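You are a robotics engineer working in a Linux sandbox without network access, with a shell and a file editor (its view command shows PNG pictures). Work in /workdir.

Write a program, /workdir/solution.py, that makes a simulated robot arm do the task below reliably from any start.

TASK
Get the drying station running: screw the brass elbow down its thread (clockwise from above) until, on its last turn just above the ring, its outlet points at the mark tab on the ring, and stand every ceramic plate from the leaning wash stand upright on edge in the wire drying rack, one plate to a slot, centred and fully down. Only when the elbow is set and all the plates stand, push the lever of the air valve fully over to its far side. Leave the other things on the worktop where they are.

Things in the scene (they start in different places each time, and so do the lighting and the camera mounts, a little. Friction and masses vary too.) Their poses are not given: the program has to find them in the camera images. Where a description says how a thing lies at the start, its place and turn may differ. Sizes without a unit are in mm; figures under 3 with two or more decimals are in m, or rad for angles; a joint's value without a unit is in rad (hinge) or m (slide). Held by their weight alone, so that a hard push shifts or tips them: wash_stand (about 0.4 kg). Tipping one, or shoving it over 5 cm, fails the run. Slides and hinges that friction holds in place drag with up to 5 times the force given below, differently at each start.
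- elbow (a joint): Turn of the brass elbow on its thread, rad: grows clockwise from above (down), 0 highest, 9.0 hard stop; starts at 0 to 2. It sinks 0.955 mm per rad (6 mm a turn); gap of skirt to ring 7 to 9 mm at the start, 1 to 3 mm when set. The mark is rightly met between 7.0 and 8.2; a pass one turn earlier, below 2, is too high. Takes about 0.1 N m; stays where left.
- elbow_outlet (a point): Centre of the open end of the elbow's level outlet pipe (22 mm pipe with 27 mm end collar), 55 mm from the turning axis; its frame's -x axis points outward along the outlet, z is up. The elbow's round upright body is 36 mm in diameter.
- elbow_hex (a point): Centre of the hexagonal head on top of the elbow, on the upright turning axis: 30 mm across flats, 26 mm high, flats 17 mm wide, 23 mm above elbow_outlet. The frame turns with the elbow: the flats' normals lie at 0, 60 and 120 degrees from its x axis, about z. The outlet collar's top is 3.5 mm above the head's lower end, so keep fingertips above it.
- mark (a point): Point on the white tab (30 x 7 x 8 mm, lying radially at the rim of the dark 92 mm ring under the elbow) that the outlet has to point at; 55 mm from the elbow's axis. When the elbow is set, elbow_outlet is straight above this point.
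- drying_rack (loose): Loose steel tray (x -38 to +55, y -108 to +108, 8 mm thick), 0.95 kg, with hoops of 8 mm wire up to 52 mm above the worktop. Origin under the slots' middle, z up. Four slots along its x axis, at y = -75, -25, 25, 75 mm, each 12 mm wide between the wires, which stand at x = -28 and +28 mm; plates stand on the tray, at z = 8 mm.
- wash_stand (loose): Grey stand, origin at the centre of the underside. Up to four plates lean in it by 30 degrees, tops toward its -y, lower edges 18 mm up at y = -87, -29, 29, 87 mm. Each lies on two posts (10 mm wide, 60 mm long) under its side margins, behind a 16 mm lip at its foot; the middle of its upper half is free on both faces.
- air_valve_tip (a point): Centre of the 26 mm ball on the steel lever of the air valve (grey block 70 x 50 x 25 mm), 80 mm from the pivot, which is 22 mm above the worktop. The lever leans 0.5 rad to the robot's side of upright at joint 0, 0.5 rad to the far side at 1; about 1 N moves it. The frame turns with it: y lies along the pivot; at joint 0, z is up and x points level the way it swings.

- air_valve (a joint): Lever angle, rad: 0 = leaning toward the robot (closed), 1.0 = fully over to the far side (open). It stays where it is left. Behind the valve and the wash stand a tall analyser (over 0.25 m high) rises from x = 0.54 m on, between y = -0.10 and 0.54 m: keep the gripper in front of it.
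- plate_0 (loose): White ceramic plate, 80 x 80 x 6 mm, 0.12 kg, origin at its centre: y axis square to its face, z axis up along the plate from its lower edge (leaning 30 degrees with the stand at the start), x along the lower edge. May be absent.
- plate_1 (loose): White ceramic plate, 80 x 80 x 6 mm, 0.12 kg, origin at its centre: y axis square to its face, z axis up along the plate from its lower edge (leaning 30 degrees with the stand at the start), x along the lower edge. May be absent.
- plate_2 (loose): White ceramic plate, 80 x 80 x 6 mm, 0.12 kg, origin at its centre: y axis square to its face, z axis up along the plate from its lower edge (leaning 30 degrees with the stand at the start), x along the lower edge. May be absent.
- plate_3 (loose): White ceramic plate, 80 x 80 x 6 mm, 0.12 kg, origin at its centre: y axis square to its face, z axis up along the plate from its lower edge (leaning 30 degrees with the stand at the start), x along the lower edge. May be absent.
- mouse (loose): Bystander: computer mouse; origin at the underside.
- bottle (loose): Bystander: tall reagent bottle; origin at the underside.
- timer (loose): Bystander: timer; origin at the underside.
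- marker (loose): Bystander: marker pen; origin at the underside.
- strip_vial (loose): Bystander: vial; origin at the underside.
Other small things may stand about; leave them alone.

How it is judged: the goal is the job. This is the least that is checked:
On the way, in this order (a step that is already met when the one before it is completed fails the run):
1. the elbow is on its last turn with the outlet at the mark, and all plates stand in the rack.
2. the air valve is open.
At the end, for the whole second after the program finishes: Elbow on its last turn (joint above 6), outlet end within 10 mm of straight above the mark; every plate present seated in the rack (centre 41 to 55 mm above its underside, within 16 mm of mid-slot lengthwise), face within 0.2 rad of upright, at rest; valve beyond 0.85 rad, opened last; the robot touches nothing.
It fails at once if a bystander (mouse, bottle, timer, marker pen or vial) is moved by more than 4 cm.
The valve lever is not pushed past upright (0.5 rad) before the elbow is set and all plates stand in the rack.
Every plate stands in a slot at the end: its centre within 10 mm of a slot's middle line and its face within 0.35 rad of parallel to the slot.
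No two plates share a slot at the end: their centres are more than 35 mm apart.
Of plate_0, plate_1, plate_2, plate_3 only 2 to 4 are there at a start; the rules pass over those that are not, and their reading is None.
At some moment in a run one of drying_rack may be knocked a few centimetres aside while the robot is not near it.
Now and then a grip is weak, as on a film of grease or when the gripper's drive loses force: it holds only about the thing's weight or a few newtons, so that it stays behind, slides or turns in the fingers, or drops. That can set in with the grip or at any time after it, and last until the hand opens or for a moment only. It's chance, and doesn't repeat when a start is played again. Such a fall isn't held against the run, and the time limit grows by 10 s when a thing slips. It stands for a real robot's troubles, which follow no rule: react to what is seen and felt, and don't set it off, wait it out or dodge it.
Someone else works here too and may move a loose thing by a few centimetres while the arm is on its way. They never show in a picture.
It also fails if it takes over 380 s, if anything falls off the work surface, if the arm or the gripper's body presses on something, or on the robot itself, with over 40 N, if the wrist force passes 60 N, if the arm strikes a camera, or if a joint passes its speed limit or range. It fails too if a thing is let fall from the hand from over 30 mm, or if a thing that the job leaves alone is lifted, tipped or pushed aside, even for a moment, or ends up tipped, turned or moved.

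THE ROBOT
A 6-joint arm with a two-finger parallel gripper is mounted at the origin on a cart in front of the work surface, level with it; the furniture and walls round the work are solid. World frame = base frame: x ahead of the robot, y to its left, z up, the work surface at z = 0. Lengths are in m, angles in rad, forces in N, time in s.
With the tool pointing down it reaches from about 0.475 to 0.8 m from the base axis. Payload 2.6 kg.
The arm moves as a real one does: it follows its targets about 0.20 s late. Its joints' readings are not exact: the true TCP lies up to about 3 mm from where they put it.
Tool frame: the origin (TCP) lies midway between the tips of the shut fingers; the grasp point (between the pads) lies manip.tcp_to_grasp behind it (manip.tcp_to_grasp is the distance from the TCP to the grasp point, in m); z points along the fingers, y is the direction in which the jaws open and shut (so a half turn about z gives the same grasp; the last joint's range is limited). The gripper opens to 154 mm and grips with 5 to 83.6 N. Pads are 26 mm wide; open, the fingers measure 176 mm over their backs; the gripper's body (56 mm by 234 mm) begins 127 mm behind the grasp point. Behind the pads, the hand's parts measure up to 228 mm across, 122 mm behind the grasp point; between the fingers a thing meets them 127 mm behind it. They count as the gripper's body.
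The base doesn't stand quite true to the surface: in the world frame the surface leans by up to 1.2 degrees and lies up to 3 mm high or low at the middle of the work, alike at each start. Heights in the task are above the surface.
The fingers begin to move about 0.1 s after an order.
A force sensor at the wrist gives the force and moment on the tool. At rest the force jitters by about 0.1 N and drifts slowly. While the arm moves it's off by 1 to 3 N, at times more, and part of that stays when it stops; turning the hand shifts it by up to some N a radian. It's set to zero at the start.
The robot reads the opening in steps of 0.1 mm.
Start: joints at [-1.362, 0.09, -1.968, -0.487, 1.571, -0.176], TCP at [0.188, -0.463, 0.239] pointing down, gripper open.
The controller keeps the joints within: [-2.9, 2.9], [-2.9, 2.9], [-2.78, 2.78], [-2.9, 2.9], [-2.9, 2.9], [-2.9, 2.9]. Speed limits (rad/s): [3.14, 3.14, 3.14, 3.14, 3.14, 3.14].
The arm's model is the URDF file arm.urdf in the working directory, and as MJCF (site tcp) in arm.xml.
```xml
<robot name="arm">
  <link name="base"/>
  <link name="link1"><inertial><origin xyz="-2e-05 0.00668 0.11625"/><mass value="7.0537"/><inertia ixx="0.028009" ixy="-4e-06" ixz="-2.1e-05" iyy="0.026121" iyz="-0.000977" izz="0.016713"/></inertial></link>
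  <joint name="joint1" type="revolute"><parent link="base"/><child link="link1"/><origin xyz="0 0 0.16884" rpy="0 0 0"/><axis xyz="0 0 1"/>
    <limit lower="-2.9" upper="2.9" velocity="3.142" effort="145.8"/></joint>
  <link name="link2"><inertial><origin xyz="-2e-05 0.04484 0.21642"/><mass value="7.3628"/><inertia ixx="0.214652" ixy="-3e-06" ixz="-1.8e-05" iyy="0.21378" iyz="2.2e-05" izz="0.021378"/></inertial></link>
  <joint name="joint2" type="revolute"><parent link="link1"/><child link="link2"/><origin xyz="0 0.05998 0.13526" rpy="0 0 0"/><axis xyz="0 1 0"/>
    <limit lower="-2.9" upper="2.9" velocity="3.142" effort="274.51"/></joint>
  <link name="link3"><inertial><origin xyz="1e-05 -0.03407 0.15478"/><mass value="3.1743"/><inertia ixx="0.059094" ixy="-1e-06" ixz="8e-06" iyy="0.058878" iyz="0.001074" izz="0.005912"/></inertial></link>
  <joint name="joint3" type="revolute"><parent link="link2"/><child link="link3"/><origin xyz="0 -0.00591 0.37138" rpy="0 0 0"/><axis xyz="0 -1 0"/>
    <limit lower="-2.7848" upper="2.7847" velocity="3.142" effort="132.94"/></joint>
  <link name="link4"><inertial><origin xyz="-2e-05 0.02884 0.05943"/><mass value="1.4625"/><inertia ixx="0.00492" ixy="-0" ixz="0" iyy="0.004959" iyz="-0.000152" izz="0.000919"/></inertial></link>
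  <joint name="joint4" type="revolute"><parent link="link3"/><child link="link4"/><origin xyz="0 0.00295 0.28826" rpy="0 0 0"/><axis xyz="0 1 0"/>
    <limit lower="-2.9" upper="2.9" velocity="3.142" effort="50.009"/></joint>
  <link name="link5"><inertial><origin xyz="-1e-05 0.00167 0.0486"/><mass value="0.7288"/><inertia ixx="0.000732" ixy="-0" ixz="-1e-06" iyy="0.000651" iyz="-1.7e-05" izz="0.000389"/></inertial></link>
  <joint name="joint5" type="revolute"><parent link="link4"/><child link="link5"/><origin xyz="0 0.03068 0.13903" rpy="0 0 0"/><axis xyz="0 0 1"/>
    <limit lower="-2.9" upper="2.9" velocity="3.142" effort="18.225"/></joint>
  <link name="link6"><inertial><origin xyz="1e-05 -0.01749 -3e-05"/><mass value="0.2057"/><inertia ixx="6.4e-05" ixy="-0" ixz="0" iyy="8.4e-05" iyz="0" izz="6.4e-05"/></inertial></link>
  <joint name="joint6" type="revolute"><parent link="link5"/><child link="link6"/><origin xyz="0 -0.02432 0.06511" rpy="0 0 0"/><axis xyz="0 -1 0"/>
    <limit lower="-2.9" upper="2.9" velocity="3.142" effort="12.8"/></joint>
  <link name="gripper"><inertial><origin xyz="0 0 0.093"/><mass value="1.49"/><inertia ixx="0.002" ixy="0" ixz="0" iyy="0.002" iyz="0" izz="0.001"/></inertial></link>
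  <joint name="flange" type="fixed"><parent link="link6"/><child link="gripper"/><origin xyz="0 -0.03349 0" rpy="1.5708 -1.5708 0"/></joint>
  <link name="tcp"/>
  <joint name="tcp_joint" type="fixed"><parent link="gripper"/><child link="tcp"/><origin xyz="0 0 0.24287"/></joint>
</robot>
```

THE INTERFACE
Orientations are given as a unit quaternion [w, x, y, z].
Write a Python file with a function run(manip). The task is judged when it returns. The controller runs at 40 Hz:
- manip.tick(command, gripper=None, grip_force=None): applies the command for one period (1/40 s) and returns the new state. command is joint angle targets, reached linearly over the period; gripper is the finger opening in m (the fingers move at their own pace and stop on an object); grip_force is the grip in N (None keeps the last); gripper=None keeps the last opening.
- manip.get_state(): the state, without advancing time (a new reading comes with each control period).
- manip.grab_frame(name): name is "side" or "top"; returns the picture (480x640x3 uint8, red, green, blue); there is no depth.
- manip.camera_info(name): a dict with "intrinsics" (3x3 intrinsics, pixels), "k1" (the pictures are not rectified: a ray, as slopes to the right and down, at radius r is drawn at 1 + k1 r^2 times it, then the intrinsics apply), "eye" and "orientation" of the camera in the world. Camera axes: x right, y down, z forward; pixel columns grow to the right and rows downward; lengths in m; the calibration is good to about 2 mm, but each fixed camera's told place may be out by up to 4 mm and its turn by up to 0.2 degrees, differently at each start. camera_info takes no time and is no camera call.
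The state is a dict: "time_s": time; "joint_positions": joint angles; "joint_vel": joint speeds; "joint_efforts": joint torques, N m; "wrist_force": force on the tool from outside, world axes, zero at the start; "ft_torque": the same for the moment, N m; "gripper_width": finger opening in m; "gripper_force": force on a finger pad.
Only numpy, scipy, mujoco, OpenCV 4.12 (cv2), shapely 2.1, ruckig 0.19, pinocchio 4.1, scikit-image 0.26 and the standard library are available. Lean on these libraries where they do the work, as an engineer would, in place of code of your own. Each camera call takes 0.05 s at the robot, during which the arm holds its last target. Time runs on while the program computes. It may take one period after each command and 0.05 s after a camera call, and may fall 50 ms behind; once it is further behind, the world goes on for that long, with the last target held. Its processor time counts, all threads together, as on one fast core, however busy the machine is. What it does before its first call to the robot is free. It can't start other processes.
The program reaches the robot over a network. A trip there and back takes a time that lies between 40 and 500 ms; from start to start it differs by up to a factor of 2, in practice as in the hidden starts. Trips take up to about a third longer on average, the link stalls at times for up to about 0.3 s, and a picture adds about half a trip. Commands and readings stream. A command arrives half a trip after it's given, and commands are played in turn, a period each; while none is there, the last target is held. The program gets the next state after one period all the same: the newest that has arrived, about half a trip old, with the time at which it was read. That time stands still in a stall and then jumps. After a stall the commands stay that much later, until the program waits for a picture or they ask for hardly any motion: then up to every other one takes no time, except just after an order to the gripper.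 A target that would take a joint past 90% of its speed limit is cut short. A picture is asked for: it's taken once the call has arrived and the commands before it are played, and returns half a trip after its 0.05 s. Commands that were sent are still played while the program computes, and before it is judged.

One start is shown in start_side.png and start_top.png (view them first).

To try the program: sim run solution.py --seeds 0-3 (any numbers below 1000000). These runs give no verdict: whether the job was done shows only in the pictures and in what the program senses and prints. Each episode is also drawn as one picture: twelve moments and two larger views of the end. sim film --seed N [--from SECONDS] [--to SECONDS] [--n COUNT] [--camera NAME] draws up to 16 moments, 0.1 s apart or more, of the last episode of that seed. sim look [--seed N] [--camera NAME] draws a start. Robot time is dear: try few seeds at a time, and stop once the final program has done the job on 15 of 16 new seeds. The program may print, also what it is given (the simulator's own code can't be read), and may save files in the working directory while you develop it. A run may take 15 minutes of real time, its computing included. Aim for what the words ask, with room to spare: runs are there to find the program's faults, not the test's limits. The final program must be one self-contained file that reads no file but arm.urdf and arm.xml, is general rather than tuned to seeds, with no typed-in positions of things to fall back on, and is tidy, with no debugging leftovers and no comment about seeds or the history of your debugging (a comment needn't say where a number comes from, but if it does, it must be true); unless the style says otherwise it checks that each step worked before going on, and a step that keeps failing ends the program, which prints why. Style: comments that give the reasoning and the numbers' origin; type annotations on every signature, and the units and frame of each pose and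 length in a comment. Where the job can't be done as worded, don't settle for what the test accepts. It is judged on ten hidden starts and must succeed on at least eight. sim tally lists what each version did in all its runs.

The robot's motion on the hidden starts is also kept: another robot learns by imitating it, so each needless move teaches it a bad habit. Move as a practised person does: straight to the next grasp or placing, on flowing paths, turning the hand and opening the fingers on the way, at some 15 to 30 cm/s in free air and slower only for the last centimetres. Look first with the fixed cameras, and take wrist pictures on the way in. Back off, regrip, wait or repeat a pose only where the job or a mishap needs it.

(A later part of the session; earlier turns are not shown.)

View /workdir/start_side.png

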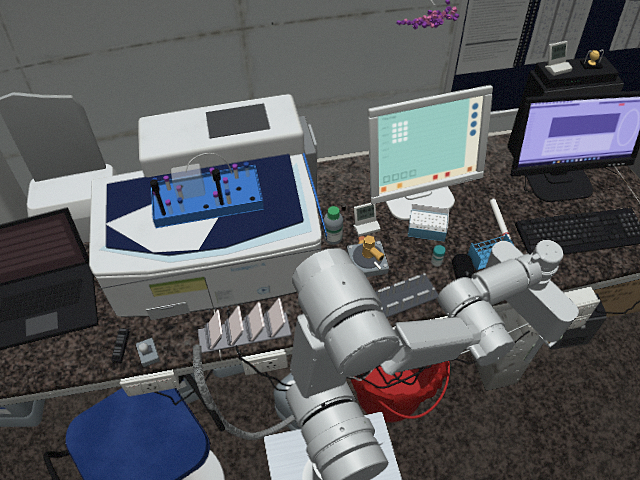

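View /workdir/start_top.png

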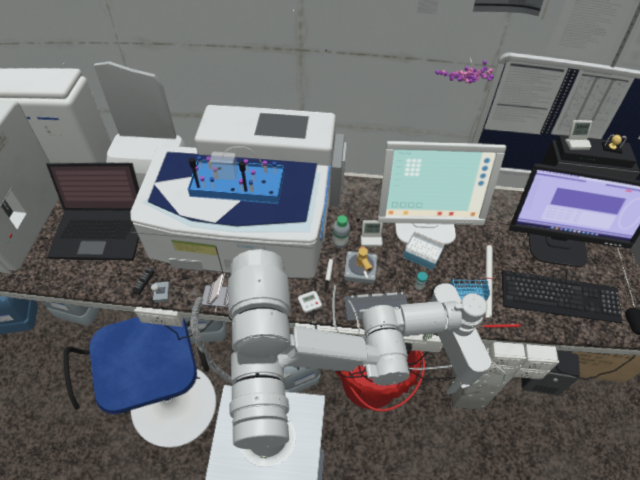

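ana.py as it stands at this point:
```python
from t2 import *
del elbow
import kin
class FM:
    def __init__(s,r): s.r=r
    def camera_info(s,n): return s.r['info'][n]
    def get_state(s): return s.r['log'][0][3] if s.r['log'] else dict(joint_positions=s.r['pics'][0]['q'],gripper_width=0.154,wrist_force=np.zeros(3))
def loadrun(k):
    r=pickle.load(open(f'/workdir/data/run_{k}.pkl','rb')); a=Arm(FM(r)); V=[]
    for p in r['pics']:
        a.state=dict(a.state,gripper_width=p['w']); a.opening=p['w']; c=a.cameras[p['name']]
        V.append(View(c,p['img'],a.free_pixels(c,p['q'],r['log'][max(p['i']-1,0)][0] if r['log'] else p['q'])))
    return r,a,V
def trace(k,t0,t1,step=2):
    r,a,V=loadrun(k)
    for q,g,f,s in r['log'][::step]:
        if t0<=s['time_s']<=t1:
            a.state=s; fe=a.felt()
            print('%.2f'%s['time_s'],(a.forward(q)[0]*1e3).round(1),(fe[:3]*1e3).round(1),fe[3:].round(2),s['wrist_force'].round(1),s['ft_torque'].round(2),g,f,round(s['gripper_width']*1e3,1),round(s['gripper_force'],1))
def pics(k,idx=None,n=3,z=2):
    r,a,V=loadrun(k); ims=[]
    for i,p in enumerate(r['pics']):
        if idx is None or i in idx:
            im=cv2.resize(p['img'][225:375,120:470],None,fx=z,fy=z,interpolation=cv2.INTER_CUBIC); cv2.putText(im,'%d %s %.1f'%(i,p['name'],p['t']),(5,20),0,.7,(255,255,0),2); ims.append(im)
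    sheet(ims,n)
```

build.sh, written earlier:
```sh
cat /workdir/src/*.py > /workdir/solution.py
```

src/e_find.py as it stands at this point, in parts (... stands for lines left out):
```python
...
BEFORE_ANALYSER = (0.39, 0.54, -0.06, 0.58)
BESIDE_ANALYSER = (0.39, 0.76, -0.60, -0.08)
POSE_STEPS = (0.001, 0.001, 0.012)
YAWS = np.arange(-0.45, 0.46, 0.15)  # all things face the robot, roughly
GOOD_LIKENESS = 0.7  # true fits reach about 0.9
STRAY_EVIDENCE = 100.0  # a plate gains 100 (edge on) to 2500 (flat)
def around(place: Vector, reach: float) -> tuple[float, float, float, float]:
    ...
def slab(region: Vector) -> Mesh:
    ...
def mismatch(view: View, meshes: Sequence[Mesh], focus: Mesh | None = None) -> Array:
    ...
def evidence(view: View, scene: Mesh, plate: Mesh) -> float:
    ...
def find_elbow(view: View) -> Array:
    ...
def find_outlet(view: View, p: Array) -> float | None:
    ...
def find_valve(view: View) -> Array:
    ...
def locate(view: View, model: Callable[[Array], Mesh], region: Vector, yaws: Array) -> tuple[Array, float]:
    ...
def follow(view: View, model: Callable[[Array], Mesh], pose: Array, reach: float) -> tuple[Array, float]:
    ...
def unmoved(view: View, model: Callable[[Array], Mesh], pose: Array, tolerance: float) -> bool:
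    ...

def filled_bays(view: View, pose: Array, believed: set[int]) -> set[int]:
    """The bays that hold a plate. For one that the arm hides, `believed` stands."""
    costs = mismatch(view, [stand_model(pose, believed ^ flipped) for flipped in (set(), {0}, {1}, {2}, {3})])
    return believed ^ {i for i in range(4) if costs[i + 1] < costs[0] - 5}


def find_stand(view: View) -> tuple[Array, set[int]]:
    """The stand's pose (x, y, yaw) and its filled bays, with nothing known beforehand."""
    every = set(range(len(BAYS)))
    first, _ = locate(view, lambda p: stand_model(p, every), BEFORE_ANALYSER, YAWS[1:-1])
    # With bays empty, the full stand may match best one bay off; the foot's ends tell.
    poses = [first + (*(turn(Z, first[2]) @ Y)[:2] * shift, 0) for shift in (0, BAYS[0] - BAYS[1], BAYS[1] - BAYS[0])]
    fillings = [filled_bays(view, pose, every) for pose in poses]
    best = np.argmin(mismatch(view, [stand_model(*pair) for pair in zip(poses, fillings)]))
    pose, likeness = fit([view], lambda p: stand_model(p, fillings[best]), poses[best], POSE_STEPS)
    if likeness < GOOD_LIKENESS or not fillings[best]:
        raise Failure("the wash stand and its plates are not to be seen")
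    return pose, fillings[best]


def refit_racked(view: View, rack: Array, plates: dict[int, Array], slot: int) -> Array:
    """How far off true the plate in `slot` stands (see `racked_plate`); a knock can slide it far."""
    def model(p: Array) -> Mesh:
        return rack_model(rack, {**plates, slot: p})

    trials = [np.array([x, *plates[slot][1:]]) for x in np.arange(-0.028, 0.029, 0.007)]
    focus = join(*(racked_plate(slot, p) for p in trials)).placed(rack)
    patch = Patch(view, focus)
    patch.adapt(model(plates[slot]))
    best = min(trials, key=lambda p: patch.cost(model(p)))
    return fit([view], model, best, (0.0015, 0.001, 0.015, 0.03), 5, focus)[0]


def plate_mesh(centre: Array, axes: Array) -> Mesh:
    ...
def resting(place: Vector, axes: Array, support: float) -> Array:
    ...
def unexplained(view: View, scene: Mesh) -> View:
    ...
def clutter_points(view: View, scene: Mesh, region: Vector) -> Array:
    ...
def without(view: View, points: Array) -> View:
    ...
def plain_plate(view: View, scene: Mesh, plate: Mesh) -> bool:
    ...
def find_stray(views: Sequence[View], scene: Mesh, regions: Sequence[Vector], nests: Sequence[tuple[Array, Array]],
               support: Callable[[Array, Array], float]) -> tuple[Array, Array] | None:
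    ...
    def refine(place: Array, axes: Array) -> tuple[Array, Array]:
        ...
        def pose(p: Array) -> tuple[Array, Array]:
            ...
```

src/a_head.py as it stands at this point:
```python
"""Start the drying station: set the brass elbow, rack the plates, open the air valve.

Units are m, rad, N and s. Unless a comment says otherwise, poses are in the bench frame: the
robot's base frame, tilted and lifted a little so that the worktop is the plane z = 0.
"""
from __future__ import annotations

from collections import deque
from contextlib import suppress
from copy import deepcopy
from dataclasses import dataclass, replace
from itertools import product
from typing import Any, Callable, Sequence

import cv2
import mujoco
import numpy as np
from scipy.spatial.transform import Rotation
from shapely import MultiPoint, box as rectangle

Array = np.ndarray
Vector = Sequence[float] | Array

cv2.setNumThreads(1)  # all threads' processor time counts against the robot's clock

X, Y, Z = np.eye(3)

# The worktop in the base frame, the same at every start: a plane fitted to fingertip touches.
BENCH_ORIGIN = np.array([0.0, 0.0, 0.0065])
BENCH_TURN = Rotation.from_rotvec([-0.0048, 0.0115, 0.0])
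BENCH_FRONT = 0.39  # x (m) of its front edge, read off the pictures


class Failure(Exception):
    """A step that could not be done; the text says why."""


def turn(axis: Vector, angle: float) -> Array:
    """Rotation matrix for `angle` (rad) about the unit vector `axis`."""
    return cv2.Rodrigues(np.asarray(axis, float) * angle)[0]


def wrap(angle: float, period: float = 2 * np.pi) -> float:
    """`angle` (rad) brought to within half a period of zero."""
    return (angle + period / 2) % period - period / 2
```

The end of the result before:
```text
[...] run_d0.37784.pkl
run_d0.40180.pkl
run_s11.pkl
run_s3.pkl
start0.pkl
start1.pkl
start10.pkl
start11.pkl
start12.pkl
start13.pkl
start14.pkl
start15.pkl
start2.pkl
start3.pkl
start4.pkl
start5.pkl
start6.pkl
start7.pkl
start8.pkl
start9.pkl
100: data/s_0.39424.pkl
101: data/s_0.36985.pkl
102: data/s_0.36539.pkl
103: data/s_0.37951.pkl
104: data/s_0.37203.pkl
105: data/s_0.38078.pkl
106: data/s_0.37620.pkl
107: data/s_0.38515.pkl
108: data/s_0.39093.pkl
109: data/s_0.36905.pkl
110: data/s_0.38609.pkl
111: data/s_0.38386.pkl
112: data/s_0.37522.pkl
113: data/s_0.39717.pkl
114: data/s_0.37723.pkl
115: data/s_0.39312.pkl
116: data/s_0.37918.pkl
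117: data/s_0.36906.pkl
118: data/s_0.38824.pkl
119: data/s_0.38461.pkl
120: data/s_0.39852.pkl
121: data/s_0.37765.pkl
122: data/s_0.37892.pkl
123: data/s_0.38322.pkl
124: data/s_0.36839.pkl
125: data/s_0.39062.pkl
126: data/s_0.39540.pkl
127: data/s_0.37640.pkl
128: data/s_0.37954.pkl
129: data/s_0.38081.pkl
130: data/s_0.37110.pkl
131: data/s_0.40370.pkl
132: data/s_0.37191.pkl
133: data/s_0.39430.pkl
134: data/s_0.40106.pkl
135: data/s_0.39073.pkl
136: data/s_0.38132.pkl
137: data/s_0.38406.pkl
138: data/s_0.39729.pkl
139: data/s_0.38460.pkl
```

```bash
cd /workdir && for f in data/s_*.pkl; do cp $f data/run_$(basename $f); done; cat > t8.py <<'E'
from ana import *
keys=[(l.split()[0][:-1],l.split()[1][5:-4]) for l in open('starts.txt')]+[('20','0.38327')]
ims=[]
for s,k in keys:
    r,a,V=loadrun(k); t,sd=V[:2]; out=[s]
    try:
        b,c=find_valve(t),find_valve(sd); out+=[b[:3].round(3),((c-b)[:2]*1e3).round(0)]
    except Failure as f: out.append(f)
    try:
        e=find_elbow(t); out+=[e[:2].round(3),round(6.6+wrap(e[3]-e[4]-6.6),2)]
    except Failure as f: out.append(f)
    t0=time.time()
    try:
        p,bays=find_stand(sd); out+=[p.round(3),bays,round(fit([sd],lambda p:stand_model(p,bays),p,POSE_STEPS)[1],2)]
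    except Failure as f: out.append(f); bays='x'
    print(*out,round(time.time()-t0,2))
    im=cv2.resize(sd.image[265:365,160:320],None,fx=2,fy=2,interpolation=cv2.INTER_CUBIC); cv2.putText(im,'%s %s'%(s,bays),(5,20),0,.6,(255,255,0),2); ims.append(im)
sheet(ims,6)
E
python t8.py
```

View /tmp/a.png

```text
100 [0.47  0.391 0.096] [-1.  9.] [ 0.627 -0.278] 7.42 [ 0.46   0.199 -0.043] {0, 1, 2, 3} 0.96 0.33
101 [0.468 0.417 0.064] [-2. -3.] [ 0.602 -0.306] 5.82 [ 0.462  0.2   -0.025] {0, 1} 0.95 0.29
102 [ 0.474  0.415 -0.158] [ -9. -12.] [ 0.658 -0.267] 5.57 [0.467 0.13  0.055] {0, 1, 3} 0.96 0.34
103 [ 0.467  0.383 -0.1  ] [-5. -6.] [ 0.626 -0.232] 6.03 [ 0.467  0.165 -0.013] {0, 2, 3} 0.96 0.41
104 [ 0.458  0.408 -0.215] [3. 1.] [ 0.639 -0.255] 6.4 [0.457 0.148 0.003] {0, 1, 2, 3} 0.97 0.35
105 [ 0.475  0.373 -0.243] [-5. -8.] [ 0.617 -0.279] 6.05 [ 0.467  0.167 -0.1  ] {0, 1, 2, 3} 0.96 0.33
106 [0.474 0.41  0.153] [2. 3.] [ 0.64  -0.307] 7.28 [0.467 0.167 0.094] {0, 2, 3} 0.96 0.45
107 [ 0.472  0.385 -0.161] [1. 7.] [ 0.638 -0.269] 6.69 [ 0.476  0.146 -0.088] {1, 2, 3} 0.94 0.36
108 [ 0.466  0.413 -0.084] [8. 6.] [ 0.645 -0.266] 6.26 [ 0.481  0.164 -0.023] {0, 1, 2, 3} 0.96 0.38
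109 [ 0.469  0.349 -0.156] [-2. 10.] [ 0.652 -0.244] 6.5 [ 0.47   0.178 -0.009] {0, 2} 0.94 0.35
110 [ 0.459  0.394 -0.104] [10. -3.] [ 0.627 -0.245] 7.15 [ 0.474  0.157 -0.087] {0, 1, 2, 3} 0.97 0.36
111 [ 0.458  0.356 -0.009] [7. 7.] [ 0.599 -0.341] 6.57 [ 0.473  0.142 -0.074] {0, 1, 2, 3} 0.93 0.39
112 [ 0.474  0.379 -0.146] [ -3. -14.] [ 0.628 -0.242] 7.23 [0.479 0.128 0.091] {0, 1, 2, 3} 0.95 0.4
113 [ 0.471  0.407 -0.042] [-8. -4.] [ 0.641 -0.279] 6.98 [ 0.474  0.163 -0.084] {0, 1, 3} 0.96 0.33
114 [ 0.464  0.414 -0.078] [6. 4.] [ 0.619 -0.25 ] 7.03 [0.477 0.132 0.011] {1, 2} 0.96 0.31
115 [ 0.448  0.407 -0.054] [ 5. -0.] [ 0.616 -0.29 ] 7.26 [0.468 0.165 0.016] {0, 1} 0.96 0.35
116 [ 0.476  0.421 -0.165] [ 1. -2.] [ 0.634 -0.246] 6.93 [0.468 0.176 0.051] {0, 2} 0.96 0.38
117 [ 0.474  0.411 -0.096] [1. 0.] [ 0.625 -0.258] 7.35 [ 0.472  0.183 -0.108] {1, 2, 3} 0.9 0.36
118 [0.476 0.401 0.076] [ 9. -5.] [ 0.622 -0.248] 7.14 [0.48  0.159 0.062] {0, 1, 2, 3} 0.95 0.43
119 [0.478 0.422 0.049] [-4. -1.] [ 0.642 -0.25 ] 7.02 [ 0.478  0.143 -0.066] {0, 3} 0.95 0.29
120 [ 0.449  0.419 -0.102] [-3.  5.] [ 0.63  -0.318] 5.8 [ 0.459  0.17  -0.02 ] {2, 3} 0.95 0.32
121 [ 0.464  0.412 -0.144] [3. 9.] [ 0.609 -0.283] 7.29 [0.467 0.181 0.09 ] {0, 1, 3} 0.95 0.44
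122 [ 0.463  0.406 -0.209] [10. -5.] [ 0.64  -0.262] 6.29 [0.481 0.133 0.009] {0, 3} 0.95 0.38
123 [ 0.46   0.405 -0.157] [-1. -9.] [ 0.637 -0.238] 6.22 [ 0.453  0.146 -0.003] {0, 1, 2, 3} 0.97 0.31
124 [0.482 0.419 0.086] [-16.   1.] [ 0.643 -0.304] 6.62 [0.461 0.153 0.097] {0, 2} 0.96 0.39
125 [0.46  0.38  0.164] [ 3. -2.] [ 0.638 -0.303] 6.53 [ 0.468  0.165 -0.008] {0, 1} 0.96 0.34
126 [ 0.472  0.381 -0.151] [2. 1.] [ 0.616 -0.291] 6.04 [ 0.47   0.178 -0.079] {0, 1, 2, 3} 0.96 0.41
127 [0.471 0.407 0.166] [-6. -5.] [ 0.621 -0.249] 6.7 [0.465 0.184 0.088] {0, 1} 0.94 0.48
128 [0.469 0.39  0.017] [ 3. -4.] [ 0.635 -0.311] 5.83 [0.477 0.17  0.026] {0, 1, 2, 3} 0.94 0.35
129 [0.449 0.437 0.225] [-5. -1.] [ 0.602 -0.27 ] 5.94 [ 0.452  0.168 -0.043] {0, 1, 3} 0.95 0.36
130 [ 0.478  0.413 -0.019] [ -4. -10.] [ 0.638 -0.286] 6.16 [0.465 0.146 0.029] {2, 3} 0.95 0.3
131 [ 0.457  0.427 -0.03 ] [ 3. -5.] [ 0.631 -0.308] 6.24 [0.475 0.228 0.095] {1, 2} 0.94 0.43
132 [0.469 0.389 0.004] [-8.  4.] [ 0.636 -0.26 ] 5.17 [ 0.467  0.195 -0.062] {0, 1, 2, 3} 0.91 0.4
133 [ 0.455  0.363 -0.097] [-3. -6.] [ 0.644 -0.232] 6.04 [ 0.459  0.152 -0.058] {0, 1, 2, 3} 0.95 0.38
134 [0.474 0.402 0.032] [1. 8.] [ 0.609 -0.349] 7.14 [ 0.452  0.16  -0.003] {0, 2} 0.95 0.38
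135 [ 0.46   0.393 -0.005] [5. 6.] [ 0.62  -0.278] 5.87 [ 0.478  0.166 -0.077] {0, 1, 2, 3} 0.95 0.4
136 [0.463 0.448 0.111] [-2. -2.] [ 0.657 -0.247] 7.55 [ 0.464  0.196 -0.079] {0, 1, 2} 0.95 0.31
137 [ 0.459  0.367 -0.186] [ 3. -4.] [ 0.618 -0.27 ] 7.63 [0.472 0.179 0.06 ] {0, 3} 0.95 0.33
138 [0.448 0.404 0.034] [-2.  6.] [ 0.643 -0.288] 7.82 [0.472 0.168 0.018] {1, 2, 3} 0.94 0.31
139 [ 0.467  0.417 -0.116] [-8. -2.] [ 0.651 -0.271] 6.17 [ 0.472  0.133 -0.078] {0, 1, 2, 3} 0.95 0.34
20 [0.455 0.401 0.155] [ 5. -0.] [ 0.646 -0.282] 5.66 the wash stand and its plates are not to be seen 0.56
```

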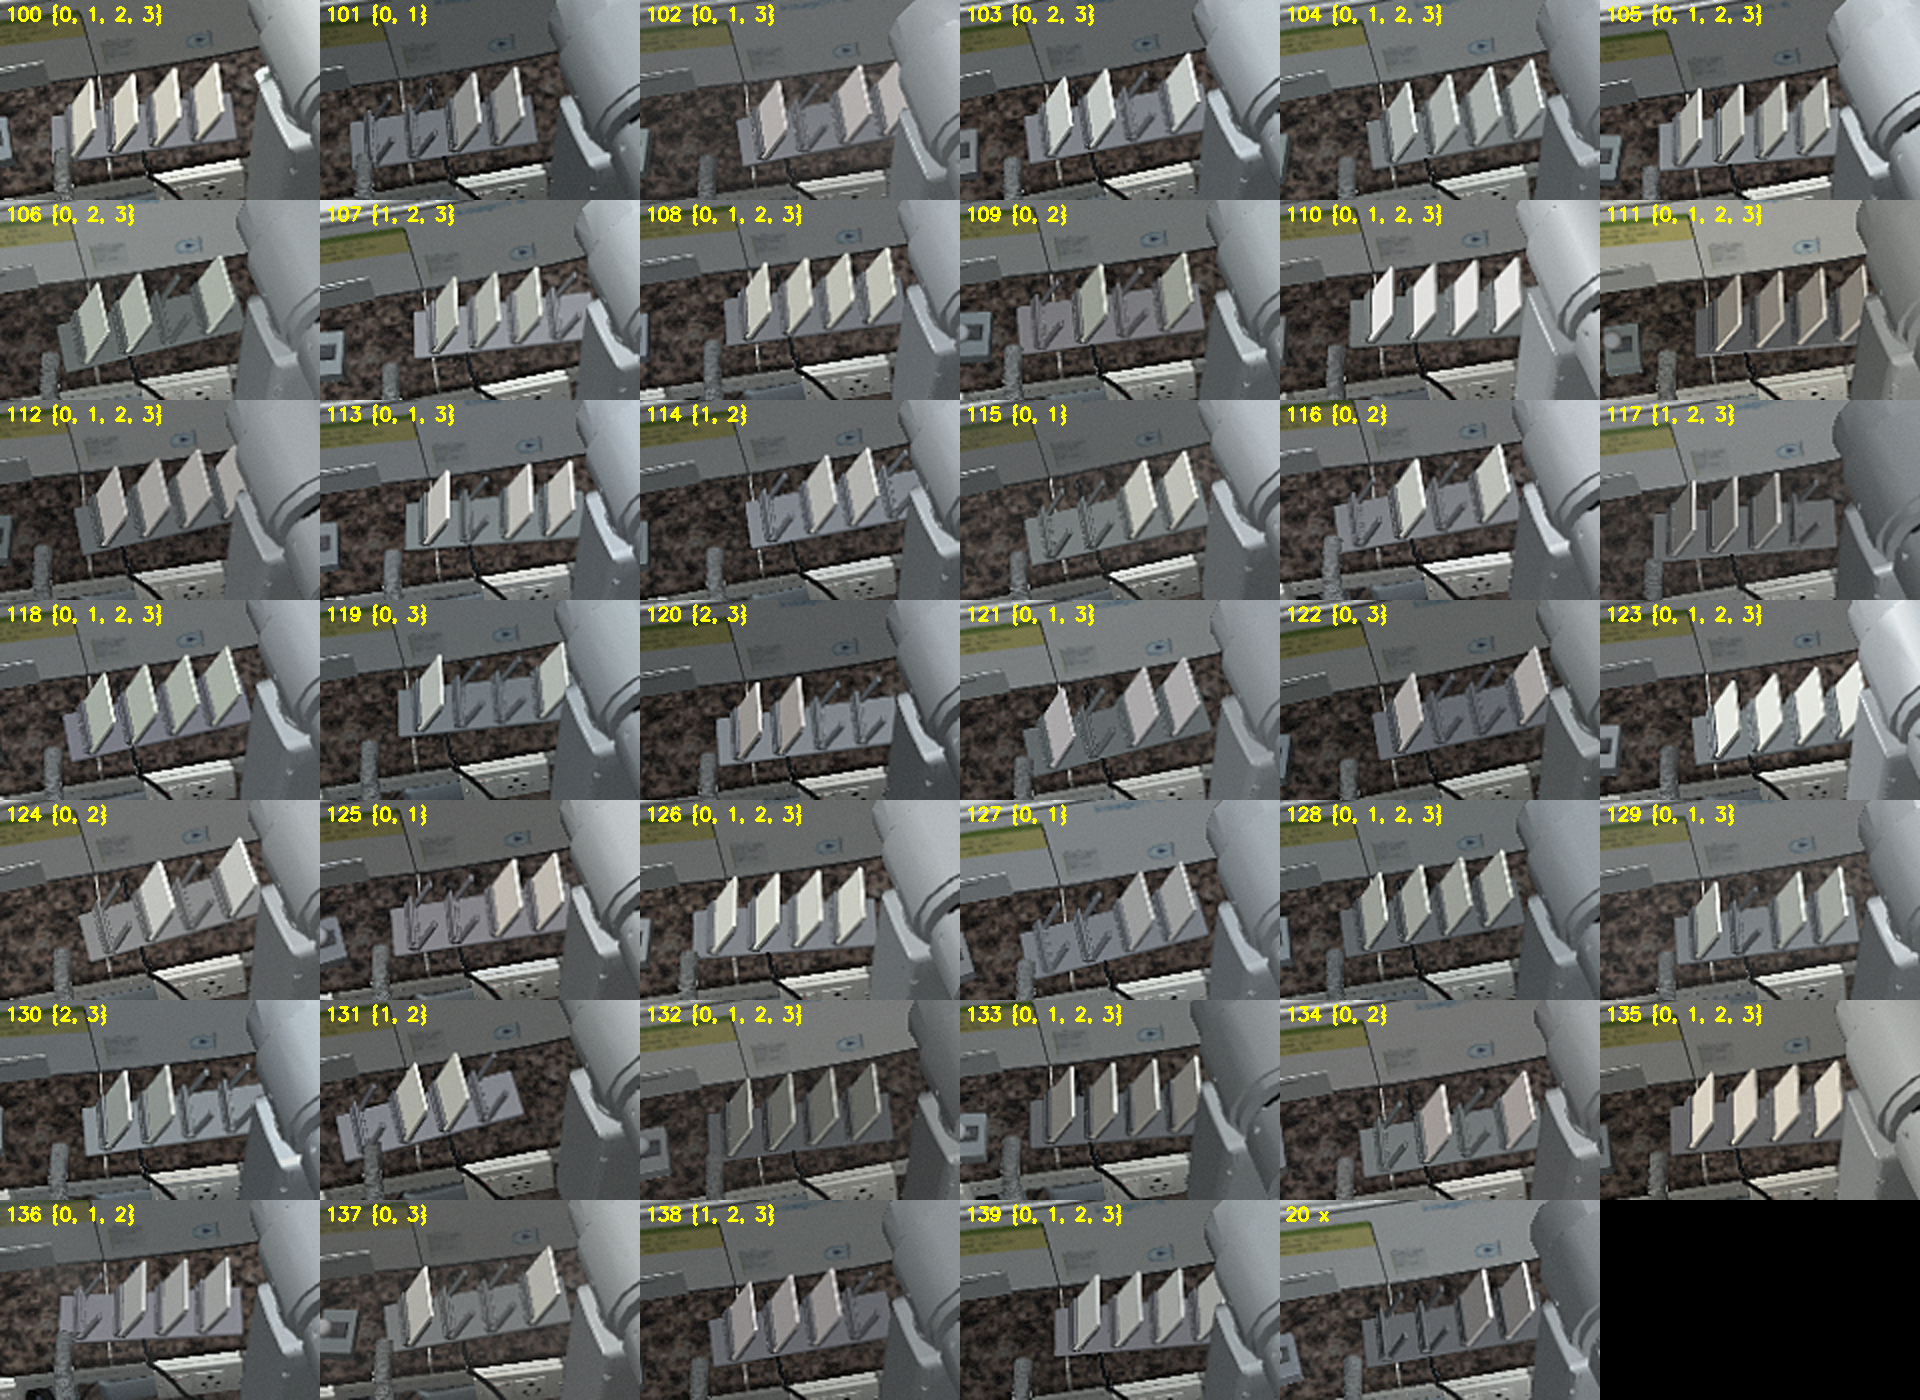

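```bash
cd /workdir && cat > t9.py <<'E'
from ana import *
keys=[(l.split()[0][:-1],l.split()[1][5:-4]) for l in open('starts.txt')]+[('20','0.38327')]
def one(view,start):
    first, _ = locate(view, lambda p: stand_model(p, start), BEFORE_ANALYSER, YAWS[1:-1])
    every={0,1,2,3}
    poses = [first + (*(turn(Z, first[2]) @ Y)[:2] * shift, 0) for shift in (0, BAYS[0] - BAYS[1], BAYS[1] - BAYS[0])]
    fillings = [filled_bays(view, pose, every) for pose in poses]
    best = np.argmin(mismatch(view, [stand_model(*pair) for pair in zip(poses, fillings)]))
    pose, likeness = fit([view], lambda p: stand_model(p, fillings[best]), poses[best], POSE_STEPS)
    return ''.join(map(str,sorted(fillings[best])))+' %.2f y%.3f |'%(likeness,pose[1])
for s,k in keys:
    r,a,V=loadrun(k); print(s,*[one(V[1],st) for st in ({0,1,2,3},set(),{0,1},{2,3})])
E
python t9.py
```

```text
100 0123 0.96 y0.199 | 0123 0.96 y0.199 | 0123 0.96 y0.199 | 0123 0.96 y0.199 |
101 01 0.95 y0.200 | 01 0.95 y0.200 | 01 0.95 y0.200 | 12 0.86 y0.142 |
102 013 0.96 y0.130 | 013 0.95 y0.130 | 013 0.96 y0.130 | 013 0.96 y0.130 |
103 023 0.96 y0.165 | 023 0.96 y0.164 | 12 0.85 y0.223 | 023 0.96 y0.164 |
104 0123 0.97 y0.148 | 0123 0.97 y0.148 | 0123 0.96 y0.148 | 0123 0.96 y0.148 |
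105 0123 0.96 y0.167 | 0123 0.95 y0.166 | 0123 0.96 y0.167 | 0123 0.95 y0.166 |
106 023 0.96 y0.167 | 023 0.95 y0.167 | 12 0.85 y0.224 | 023 0.95 y0.167 |
107 123 0.94 y0.146 | 123 0.94 y0.146 | 123 0.94 y0.146 | 123 0.94 y0.146 |
108 0123 0.96 y0.164 | 0123 0.91 y0.160 | 0123 0.91 y0.161 | 0123 0.91 y0.161 |
109 02 0.94 y0.178 | 02 0.94 y0.178 | 02 0.94 y0.178 | 02 0.94 y0.178 |
110 0123 0.97 y0.157 | 0123 0.96 y0.152 | 0123 0.96 y0.152 | 0123 0.96 y0.153 |
111 0123 0.93 y0.142 | 0123 0.93 y0.141 | 012 0.61 y0.198 | 0123 0.93 y0.141 |
112 0123 0.95 y0.128 | 0123 0.91 y0.124 | 0123 0.95 y0.128 | 0123 0.91 y0.124 |
113 013 0.96 y0.163 | 013 0.96 y0.163 | 013 0.96 y0.163 | 012 0.93 y0.105 |
114 12 0.96 y0.132 | 12 0.96 y0.132 | 12 0.96 y0.132 | 12 0.96 y0.132 |
115 01 0.96 y0.165 | 01 0.96 y0.165 | 01 0.96 y0.165 | 12 0.95 y0.107 |
116 02 0.96 y0.176 | 02 0.96 y0.176 | 02 0.96 y0.176 | 02 0.96 y0.176 |
117 123 0.90 y0.183 | 0 0.51 y0.097 | 0123 0.49 y0.229 | 123 0.90 y0.183 |
118 0123 0.95 y0.159 | 0123 0.92 y0.158 | 0123 0.95 y0.159 | 0123 0.94 y0.158 |
119 03 0.95 y0.143 | 03 0.95 y0.143 | 03 0.95 y0.143 | 03 0.95 y0.143 |
120 23 0.95 y0.170 | 23 0.95 y0.170 | 23 0.95 y0.170 | 23 0.95 y0.170 |
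121 013 0.95 y0.181 | 013 0.95 y0.181 | 013 0.95 y0.181 | 12 0.87 y0.124 |
122 03 0.95 y0.133 | 03 0.95 y0.133 | 03 0.95 y0.133 | 03 0.95 y0.133 |
123 0123 0.97 y0.146 | 0123 0.96 y0.142 | 0123 0.97 y0.146 | 0123 0.96 y0.142 |
124 02 0.96 y0.153 | 02 0.96 y0.153 | 02 0.96 y0.153 | 02 0.96 y0.153 |
125 01 0.96 y0.165 | 01 0.96 y0.165 | 01 0.96 y0.165 | 012 0.95 y0.107 |
126 0123 0.96 y0.178 | 0123 0.92 y0.174 | 0123 0.92 y0.175 | 0123 0.92 y0.175 |
127 01 0.94 y0.184 | 01 0.94 y0.184 | 01 0.94 y0.184 | 12 0.87 y0.126 |
128 0123 0.94 y0.170 | 0123 0.87 y0.167 | 0123 0.94 y0.169 | 0123 0.93 y0.169 |
129 013 0.95 y0.168 | 013 0.95 y0.168 | 013 0.96 y0.168 | 12 0.91 y0.111 |
130 23 0.95 y0.146 | 23 0.95 y0.146 | 23 0.95 y0.146 | 23 0.95 y0.146 |
131 12 0.94 y0.228 | 12 0.94 y0.228 | 12 0.94 y0.228 | 12 0.94 y0.228 |
132 0123 0.91 y0.195 | 0123 0.90 y0.195 | 0123 0.91 y0.195 | 0123 0.91 y0.195 |
133 0123 0.95 y0.152 | 0123 0.95 y0.152 | 012 0.84 y0.210 | 0123 0.94 y0.152 |
134 02 0.95 y0.160 | 02 0.95 y0.160 | 02 0.95 y0.160 | 02 0.95 y0.160 |
135 0123 0.95 y0.166 | 0123 0.95 y0.165 | 0123 0.95 y0.165 | 0123 0.95 y0.165 |
136 012 0.95 y0.196 | 012 0.95 y0.196 | 012 0.95 y0.196 | 012 0.95 y0.196 |
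137 03 0.95 y0.179 | 03 0.95 y0.179 | 03 0.95 y0.178 | 03 0.95 y0.179 |
138 123 0.94 y0.168 | 123 0.93 y0.168 | 123 0.94 y0.168 | 123 0.94 y0.168 |
139 0123 0.95 y0.133 | 0123 0.89 y0.131 | 0123 0.95 y0.133 | 0123 0.90 y0.131 |
20 0123 0.56 y0.159 |  0.40 y0.140 | 01 0.94 y0.163 | 012 0.65 y0.098 |
```

```bash
cd /workdir && cat > t9.py <<'E'
from ana import *
from itertools import combinations
keys=[(l.split()[0][:-1],l.split()[1][5:-4]) for l in open('starts.txt')]+[('20','0.38327')]
def one(view):
    t=time.time()
    kinds=[(set(c),yaw) for n in (2,3,4) for c in combinations(range(4),n) for yaw in YAWS[2:-2]]
    i,place,sc=search(view,[stand_model((0,0,yaw),b) for b,yaw in kinds],BEFORE_ANALYSER,0.03); t1=time.time()
    start=kinds[i][0]
    first,l0=fit([view],lambda p:stand_model(p,start),[*place,kinds[i][1]],POSE_STEPS,12)
    every={0,1,2,3}
    poses = [first + (*(turn(Z, first[2]) @ Y)[:2] * shift, 0) for shift in (0, BAYS[0] - BAYS[1], BAYS[1] - BAYS[0])]
    fillings = [filled_bays(view, pose, every) for pose in poses]
    m=mismatch(view, [stand_model(*pair) for pair in zip(poses, fillings)]); best = np.argmin(m)
    pose, likeness = fit([view], lambda p: stand_model(p, fillings[best]), poses[best], POSE_STEPS)
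    return str(start)+' %.2f %.2f '%(sc,l0)+''.join(map(str,sorted(fillings[best])))+' %.2f y%.3f | %d %s %.2f %.2f'%(likeness,pose[1],best,m.round(),t1-t,time.time()-t)
for s,k in keys:
    r,a,V=loadrun(k); print(s,one(V[1]))
E
python t9.py; python -c "
from ana import *
pics('0.39809',[1,2,3,4,5,6],3,2)"
```

View /tmp/a.png

```text
100 {0, 1, 2, 3} 0.85 0.96 0123 0.96 y0.199 | 0 [1953. 4173. 4865.] 0.17 0.35
101 {0, 1} 0.84 0.95 01 0.95 y0.200 | 0 [1357. 2902. 4662.] 0.17 0.38
102 {1, 3} 0.74 0.92 013 0.96 y0.130 | 0 [ 992. 2674. 2463.] 0.19 0.36
103 {0, 2, 3} 0.85 0.96 023 0.96 y0.164 | 0 [1604. 3556. 4587.] 0.22 0.52
104 {0, 1, 2, 3} 0.82 0.97 0123 0.97 y0.148 | 0 [1316. 3134. 3907.] 0.25 0.51
105 {0, 1, 2, 3} 0.85 0.96 0123 0.96 y0.167 | 0 [1612. 3283. 4323.] 0.23 0.47
106 {0, 2, 3} 0.70 0.95 023 0.95 y0.167 | 0 [1569. 3459. 4051.] 0.22 0.48
107 {1, 2, 3} 0.78 0.94 123 0.94 y0.146 | 0 [1573. 3319. 3806.] 0.23 0.51
108 {0, 1, 2, 3} 0.83 0.96 0123 0.96 y0.164 | 0 [1522. 3230. 4042.] 0.23 0.44
109 {0, 2} 0.74 0.94 02 0.94 y0.178 | 0 [1907. 3266. 4675.] 0.19 0.36
110 {0, 1, 2, 3} 0.77 0.97 0123 0.97 y0.157 | 0 [1532. 3206. 4144.] 0.18 0.39
111 {0, 1, 2, 3} 0.46 0.93 0123 0.93 y0.142 | 0 [1341. 2626. 2945.] 0.19 0.45
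112 {1, 2, 3} 0.69 0.89 0123 0.92 y0.125 | 0 [1633. 3262. 3034.] 0.23 0.46
113 {0, 1, 3} 0.76 0.96 013 0.96 y0.163 | 0 [1494. 3221. 4332.] 0.19 0.36
114 {1, 2} 0.78 0.96 12 0.96 y0.132 | 0 [1292. 2531. 3125.] 0.18 0.36
115 {0, 1} 0.85 0.96 01 0.96 y0.165 | 0 [1157. 2195. 4723.] 0.21 0.38
116 {0, 2} 0.77 0.96 02 0.96 y0.176 | 0 [1461. 2628. 4212.] 0.18 0.44
117 {1, 2, 3} 0.41 0.90 123 0.90 y0.183 | 0 [1277. 2477. 2846.] 0.26 0.52
118 {0, 1, 2, 3} 0.79 0.95 0123 0.95 y0.159 | 0 [1702. 3718. 4407.] 0.26 0.54
119 {0, 3} 0.72 0.95 03 0.95 y0.143 | 0 [1282. 3058. 3768.] 0.16 0.35
120 {2, 3} 0.85 0.95 23 0.95 y0.170 | 0 [1362. 3074. 3579.] 0.18 0.44
121 {0, 1, 3} 0.73 0.95 013 0.95 y0.182 | 0 [1631. 3635. 4044.] 0.19 0.49
122 {0, 3} 0.75 0.95 03 0.95 y0.133 | 0 [1168. 2914. 3560.] 0.20 0.40
123 {0, 1, 2, 3} 0.83 0.97 0123 0.97 y0.146 | 0 [1450. 3387. 3659.] 0.17 0.34
124 {0, 2} 0.78 0.96 02 0.96 y0.153 | 0 [1493. 2733. 4302.] 0.17 0.37
125 {0, 1} 0.85 0.96 01 0.96 y0.165 | 0 [1374. 2535. 5003.] 0.17 0.36
126 {0, 1, 2, 3} 0.84 0.96 0123 0.96 y0.178 | 0 [1603. 3451. 4532.] 0.19 0.39
127 {0, 1} 0.70 0.94 01 0.94 y0.184 | 0 [1526. 3042. 4323.] 0.18 0.38
128 {0, 1, 2, 3} 0.75 0.94 0123 0.94 y0.170 | 0 [1582. 3099. 3680.] 0.18 0.37
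129 {0, 1, 3} 0.78 0.95 013 0.95 y0.168 | 0 [1227. 2871. 3672.] 0.17 0.36
130 {2, 3} 0.75 0.95 23 0.95 y0.146 | 0 [1480. 3263. 3490.] 0.18 0.37
131 {1, 2} 0.83 0.94 12 0.94 y0.228 | 0 [1910. 4184. 4267.] 0.18 0.40
132 {0, 1, 2, 3} 0.52 0.91 0123 0.91 y0.195 | 0 [1349. 2662. 2951.] 0.26 0.61
133 {0, 1, 2, 3} 0.64 0.95 0123 0.95 y0.152 | 0 [1263. 2447. 2835.] 0.25 0.50
134 {0, 2} 0.82 0.95 02 0.95 y0.160 | 0 [1247. 2302. 3609.] 0.25 0.51
135 {0, 1, 2, 3} 0.76 0.94 0123 0.95 y0.166 | 0 [1809. 3317. 4394.] 0.25 0.55
136 {0, 1, 2} 0.82 0.95 012 0.95 y0.196 | 0 [1368. 2747. 4004.] 0.26 0.52
137 {0, 3} 0.80 0.95 03 0.95 y0.179 | 0 [1363. 2990. 4212.] 0.25 0.55
138 {1, 2, 3} 0.77 0.94 123 0.94 y0.168 | 0 [1281. 2797. 2900.] 0.27 0.59
139 {1, 2, 3} 0.69 0.90 0123 0.95 y0.133 | 0 [1319. 2961. 3161.] 0.29 0.56
20 {0, 1} 0.46 0.93 01 0.94 y0.163 | 0 [1286. 2060. 3066.] 0.27 0.53
```

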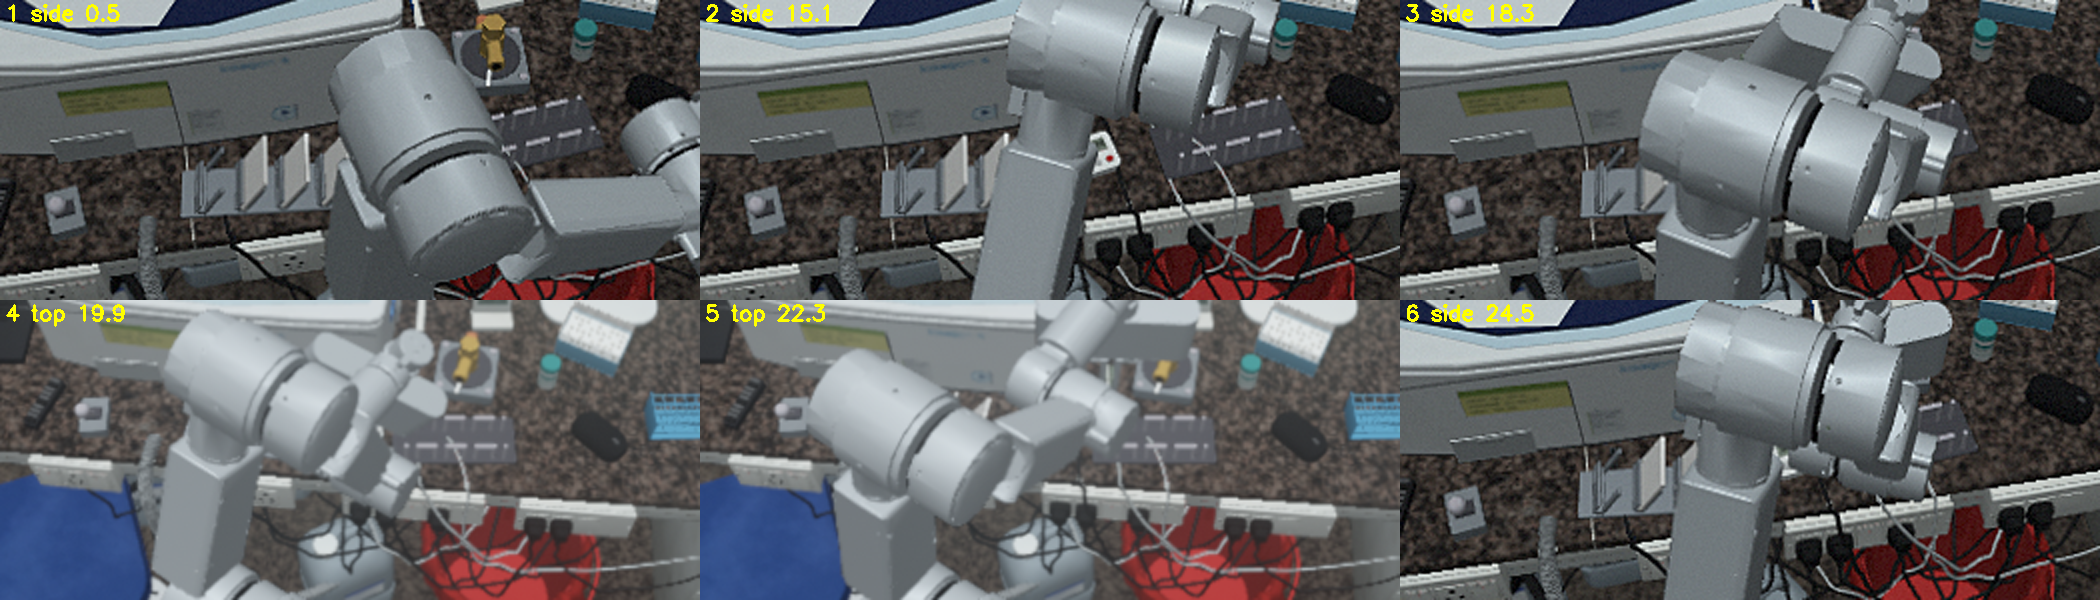

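```bash
cd /workdir && python - <<'E'
from ed import *
sub('e_find.py','def find_stand(','def refit_racked','''def find_stand(view: View) -> tuple[Array, set[int]]:
    """The stand's pose (x, y, yaw) and its filled bays, with nothing known beforehand."""
    every = set(range(len(BAYS)))
    kinds = [(set(bays), yaw) for count in (2, 3, 4) for bays in combinations(every, count) for yaw in YAWS[2:-2]]
    i, place, _ = search(view, [stand_model((0, 0, yaw), bays) for bays, yaw in kinds], BEFORE_ANALYSER, 0.03)
    first, _ = fit([view], lambda p: stand_model(p, kinds[i][0]), [*place, kinds[i][1]], POSE_STEPS, 12)
    # The bays are all alike, so the match may be one bay off; the foot's ends tell.
    poses = [first + (*(turn(Z, first[2]) @ Y)[:2] * shift, 0) for shift in (0, BAYS[0] - BAYS[1], BAYS[1] - BAYS[0])]
    fillings = [filled_bays(view, pose, every) for pose in poses]
    best = np.argmin(mismatch(view, [stand_model(*pair) for pair in zip(poses, fillings)]))
    pose, likeness = fit([view], lambda p: stand_model(p, fillings[best]), poses[best], POSE_STEPS, 12)
    if likeness < GOOD_LIKENESS or not fillings[best]:
        raise Failure("the wash stand and its plates are not to be seen")
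    return pose, fillings[best]


''')
rep('a_head.py','import product','import combinations, product')
E
cat ed.py; grep -n "def refit_racked" src/e_find.py; sh build.sh
cat > t9.py <<'E'
from ana import *
keys=[(l.split()[0][:-1],l.split()[1][5:-4]) for l in open('starts.txt')]+[('20','0.38327'),('6','0.39809'),('10','0.38704'),('13','0.37415')]
for s,k in keys:
    r,a,V=loadrun(k); v=V[1]; p,b=find_stand(v)
    costs = mismatch(v, [stand_model(p, b ^ f) for f in (set(), {0}, {1}, {2}, {3})])
    print(s,p.round(3),b,(costs[1:]-costs[0]).round(),round(v.share_seen(PLATE.moved((0,BAYS[0],BAY_HEIGHT),turn(X,LEAN)).placed(p)),2))
E
python t9.py
```

```text
def sub(f,a,b,new):
    f='/workdir/src/'+f; s=open(f).read(); i=s.index(a); j=s.index(b,i) if b else len(s); open(f,'w').write(s[:i]+new+s[j:])
def rep(f,a,b):
    f='/workdir/src/'+f; s=open(f).read(); assert a in s,a; open(f,'w').write(s.replace(a,b))
123:def refit_racked(view: View, rack: Array, plates: dict[int, Array], slot: int) -> Array:
100 [ 0.46   0.199 -0.043] {0, 1, 2, 3} [1039.  988.  889.  819.] 1.0
101 [ 0.462  0.2   -0.025] {0, 1} [669. 643. 609. 575.] 1.0
102 [0.467 0.13  0.055] {0, 1, 3} [275. 896. 888. 775.] 0.39
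103 [ 0.467  0.164 -0.013] {0, 2, 3} [1104. 1079.  991.  902.] 1.0
104 [0.457 0.148 0.003] {0, 1, 2, 3} [990. 946. 900. 814.] 1.0
105 [ 0.467  0.167 -0.1  ] {0, 1, 2, 3} [713. 683. 621. 550.] 1.0
106 [0.467 0.167 0.094] {0, 2, 3} [1144. 1104. 1008.  950.] 1.0
107 [ 0.476  0.146 -0.088] {1, 2, 3} [649. 631. 609. 545.] 1.0
108 [ 0.481  0.164 -0.023] {0, 1, 2, 3} [1015.  965.  908.  822.] 1.0
109 [ 0.47   0.178 -0.009] {0, 2} [750. 756. 682. 579.] 1.0
110 [ 0.474  0.157 -0.087] {0, 1, 2, 3} [1129. 1077.  988.  822.] 0.98
111 [ 0.473  0.142 -0.074] {0, 1, 2, 3} [563. 729. 700. 601.] 0.83
112 [0.481 0.125 0.096] {0, 1, 2, 3} [213. 874. 819. 715.] 0.33
113 [ 0.474  0.163 -0.083] {0, 1, 3} [911. 869. 830. 750.] 1.0
114 [0.477 0.132 0.012] {1, 2} [514. 895. 849. 787.] 0.71
115 [0.468 0.165 0.017] {0, 1} [1073. 1023. 1003.  900.] 1.0
116 [0.468 0.176 0.052] {0, 2} [1088. 1067.  979.  886.] 1.0
117 [ 0.472  0.183 -0.107] {1, 2, 3} [417. 371. 327. 300.] 1.0
118 [0.48  0.159 0.063] {0, 1, 2, 3} [977. 940. 876. 798.] 1.0
119 [ 0.478  0.143 -0.066] {0, 3} [850. 975. 872. 802.] 0.91
120 [ 0.459  0.17  -0.019] {2, 3} [654. 654. 577. 523.] 1.0
121 [0.467 0.182 0.09 ] {0, 1, 3} [1103. 1062.  995.  934.] 1.0
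122 [0.481 0.133 0.01 ] {0, 3} [982. 995. 955. 877.] 0.94
123 [ 0.453  0.146 -0.003] {0, 1, 2, 3} [ 935. 1200. 1097. 1003.] 0.73
124 [0.461 0.153 0.096] {0, 2} [1113. 1106. 1036. 1012.] 1.0
125 [ 0.468  0.165 -0.008] {0, 1} [957. 921. 882. 802.] 1.0
126 [ 0.47   0.178 -0.079] {0, 1, 2, 3} [1019.  977.  882.  819.] 1.0
127 [0.465 0.184 0.088] {0, 1} [811. 768. 717. 604.] 1.0
128 [0.477 0.17  0.026] {0, 1, 2, 3} [951. 928. 862. 768.] 1.0
129 [ 0.452  0.168 -0.042] {0, 1, 3} [788. 759. 768. 615.] 1.0
130 [0.465 0.146 0.03 ] {2, 3} [337. 591. 561. 498.] 0.78
131 [0.475 0.228 0.096] {1, 2} [828. 825. 761. 771.] 1.0
132 [ 0.467  0.195 -0.062] {0, 1, 2, 3} [452. 434. 416. 333.] 1.0
133 [ 0.459  0.152 -0.058] {0, 1, 2, 3} [480. 610. 574. 457.] 0.84
134 [ 0.452  0.16  -0.003] {0, 2} [875. 878. 784. 747.] 1.0
135 [ 0.478  0.166 -0.077] {0, 1, 2, 3} [914. 830. 764. 644.] 1.0
136 [ 0.464  0.196 -0.078] {0, 1, 2} [592. 582. 540. 482.] 1.0
137 [0.472 0.179 0.06 ] {0, 3} [921. 945. 898. 747.] 1.0
138 [0.472 0.168 0.018] {1, 2, 3} [774. 755. 705. 627.] 1.0
139 [ 0.472  0.133 -0.077] {0, 1, 2, 3} [427. 812. 768. 706.] 0.59
20 [0.473 0.163 0.013] {0, 1} [569. 557. 595. 545.] 1.0
6 [ 0.473  0.135 -0.106] {0, 1, 2} [296. 628. 596. 515.] 0.64
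10 [0.477 0.187 0.014] {0, 3} [822. 797. 763. 660.] 1.0
13 [ 0.475  0.146 -0.083] {1, 2} [501. 795. 738. 633.] 0.73
```

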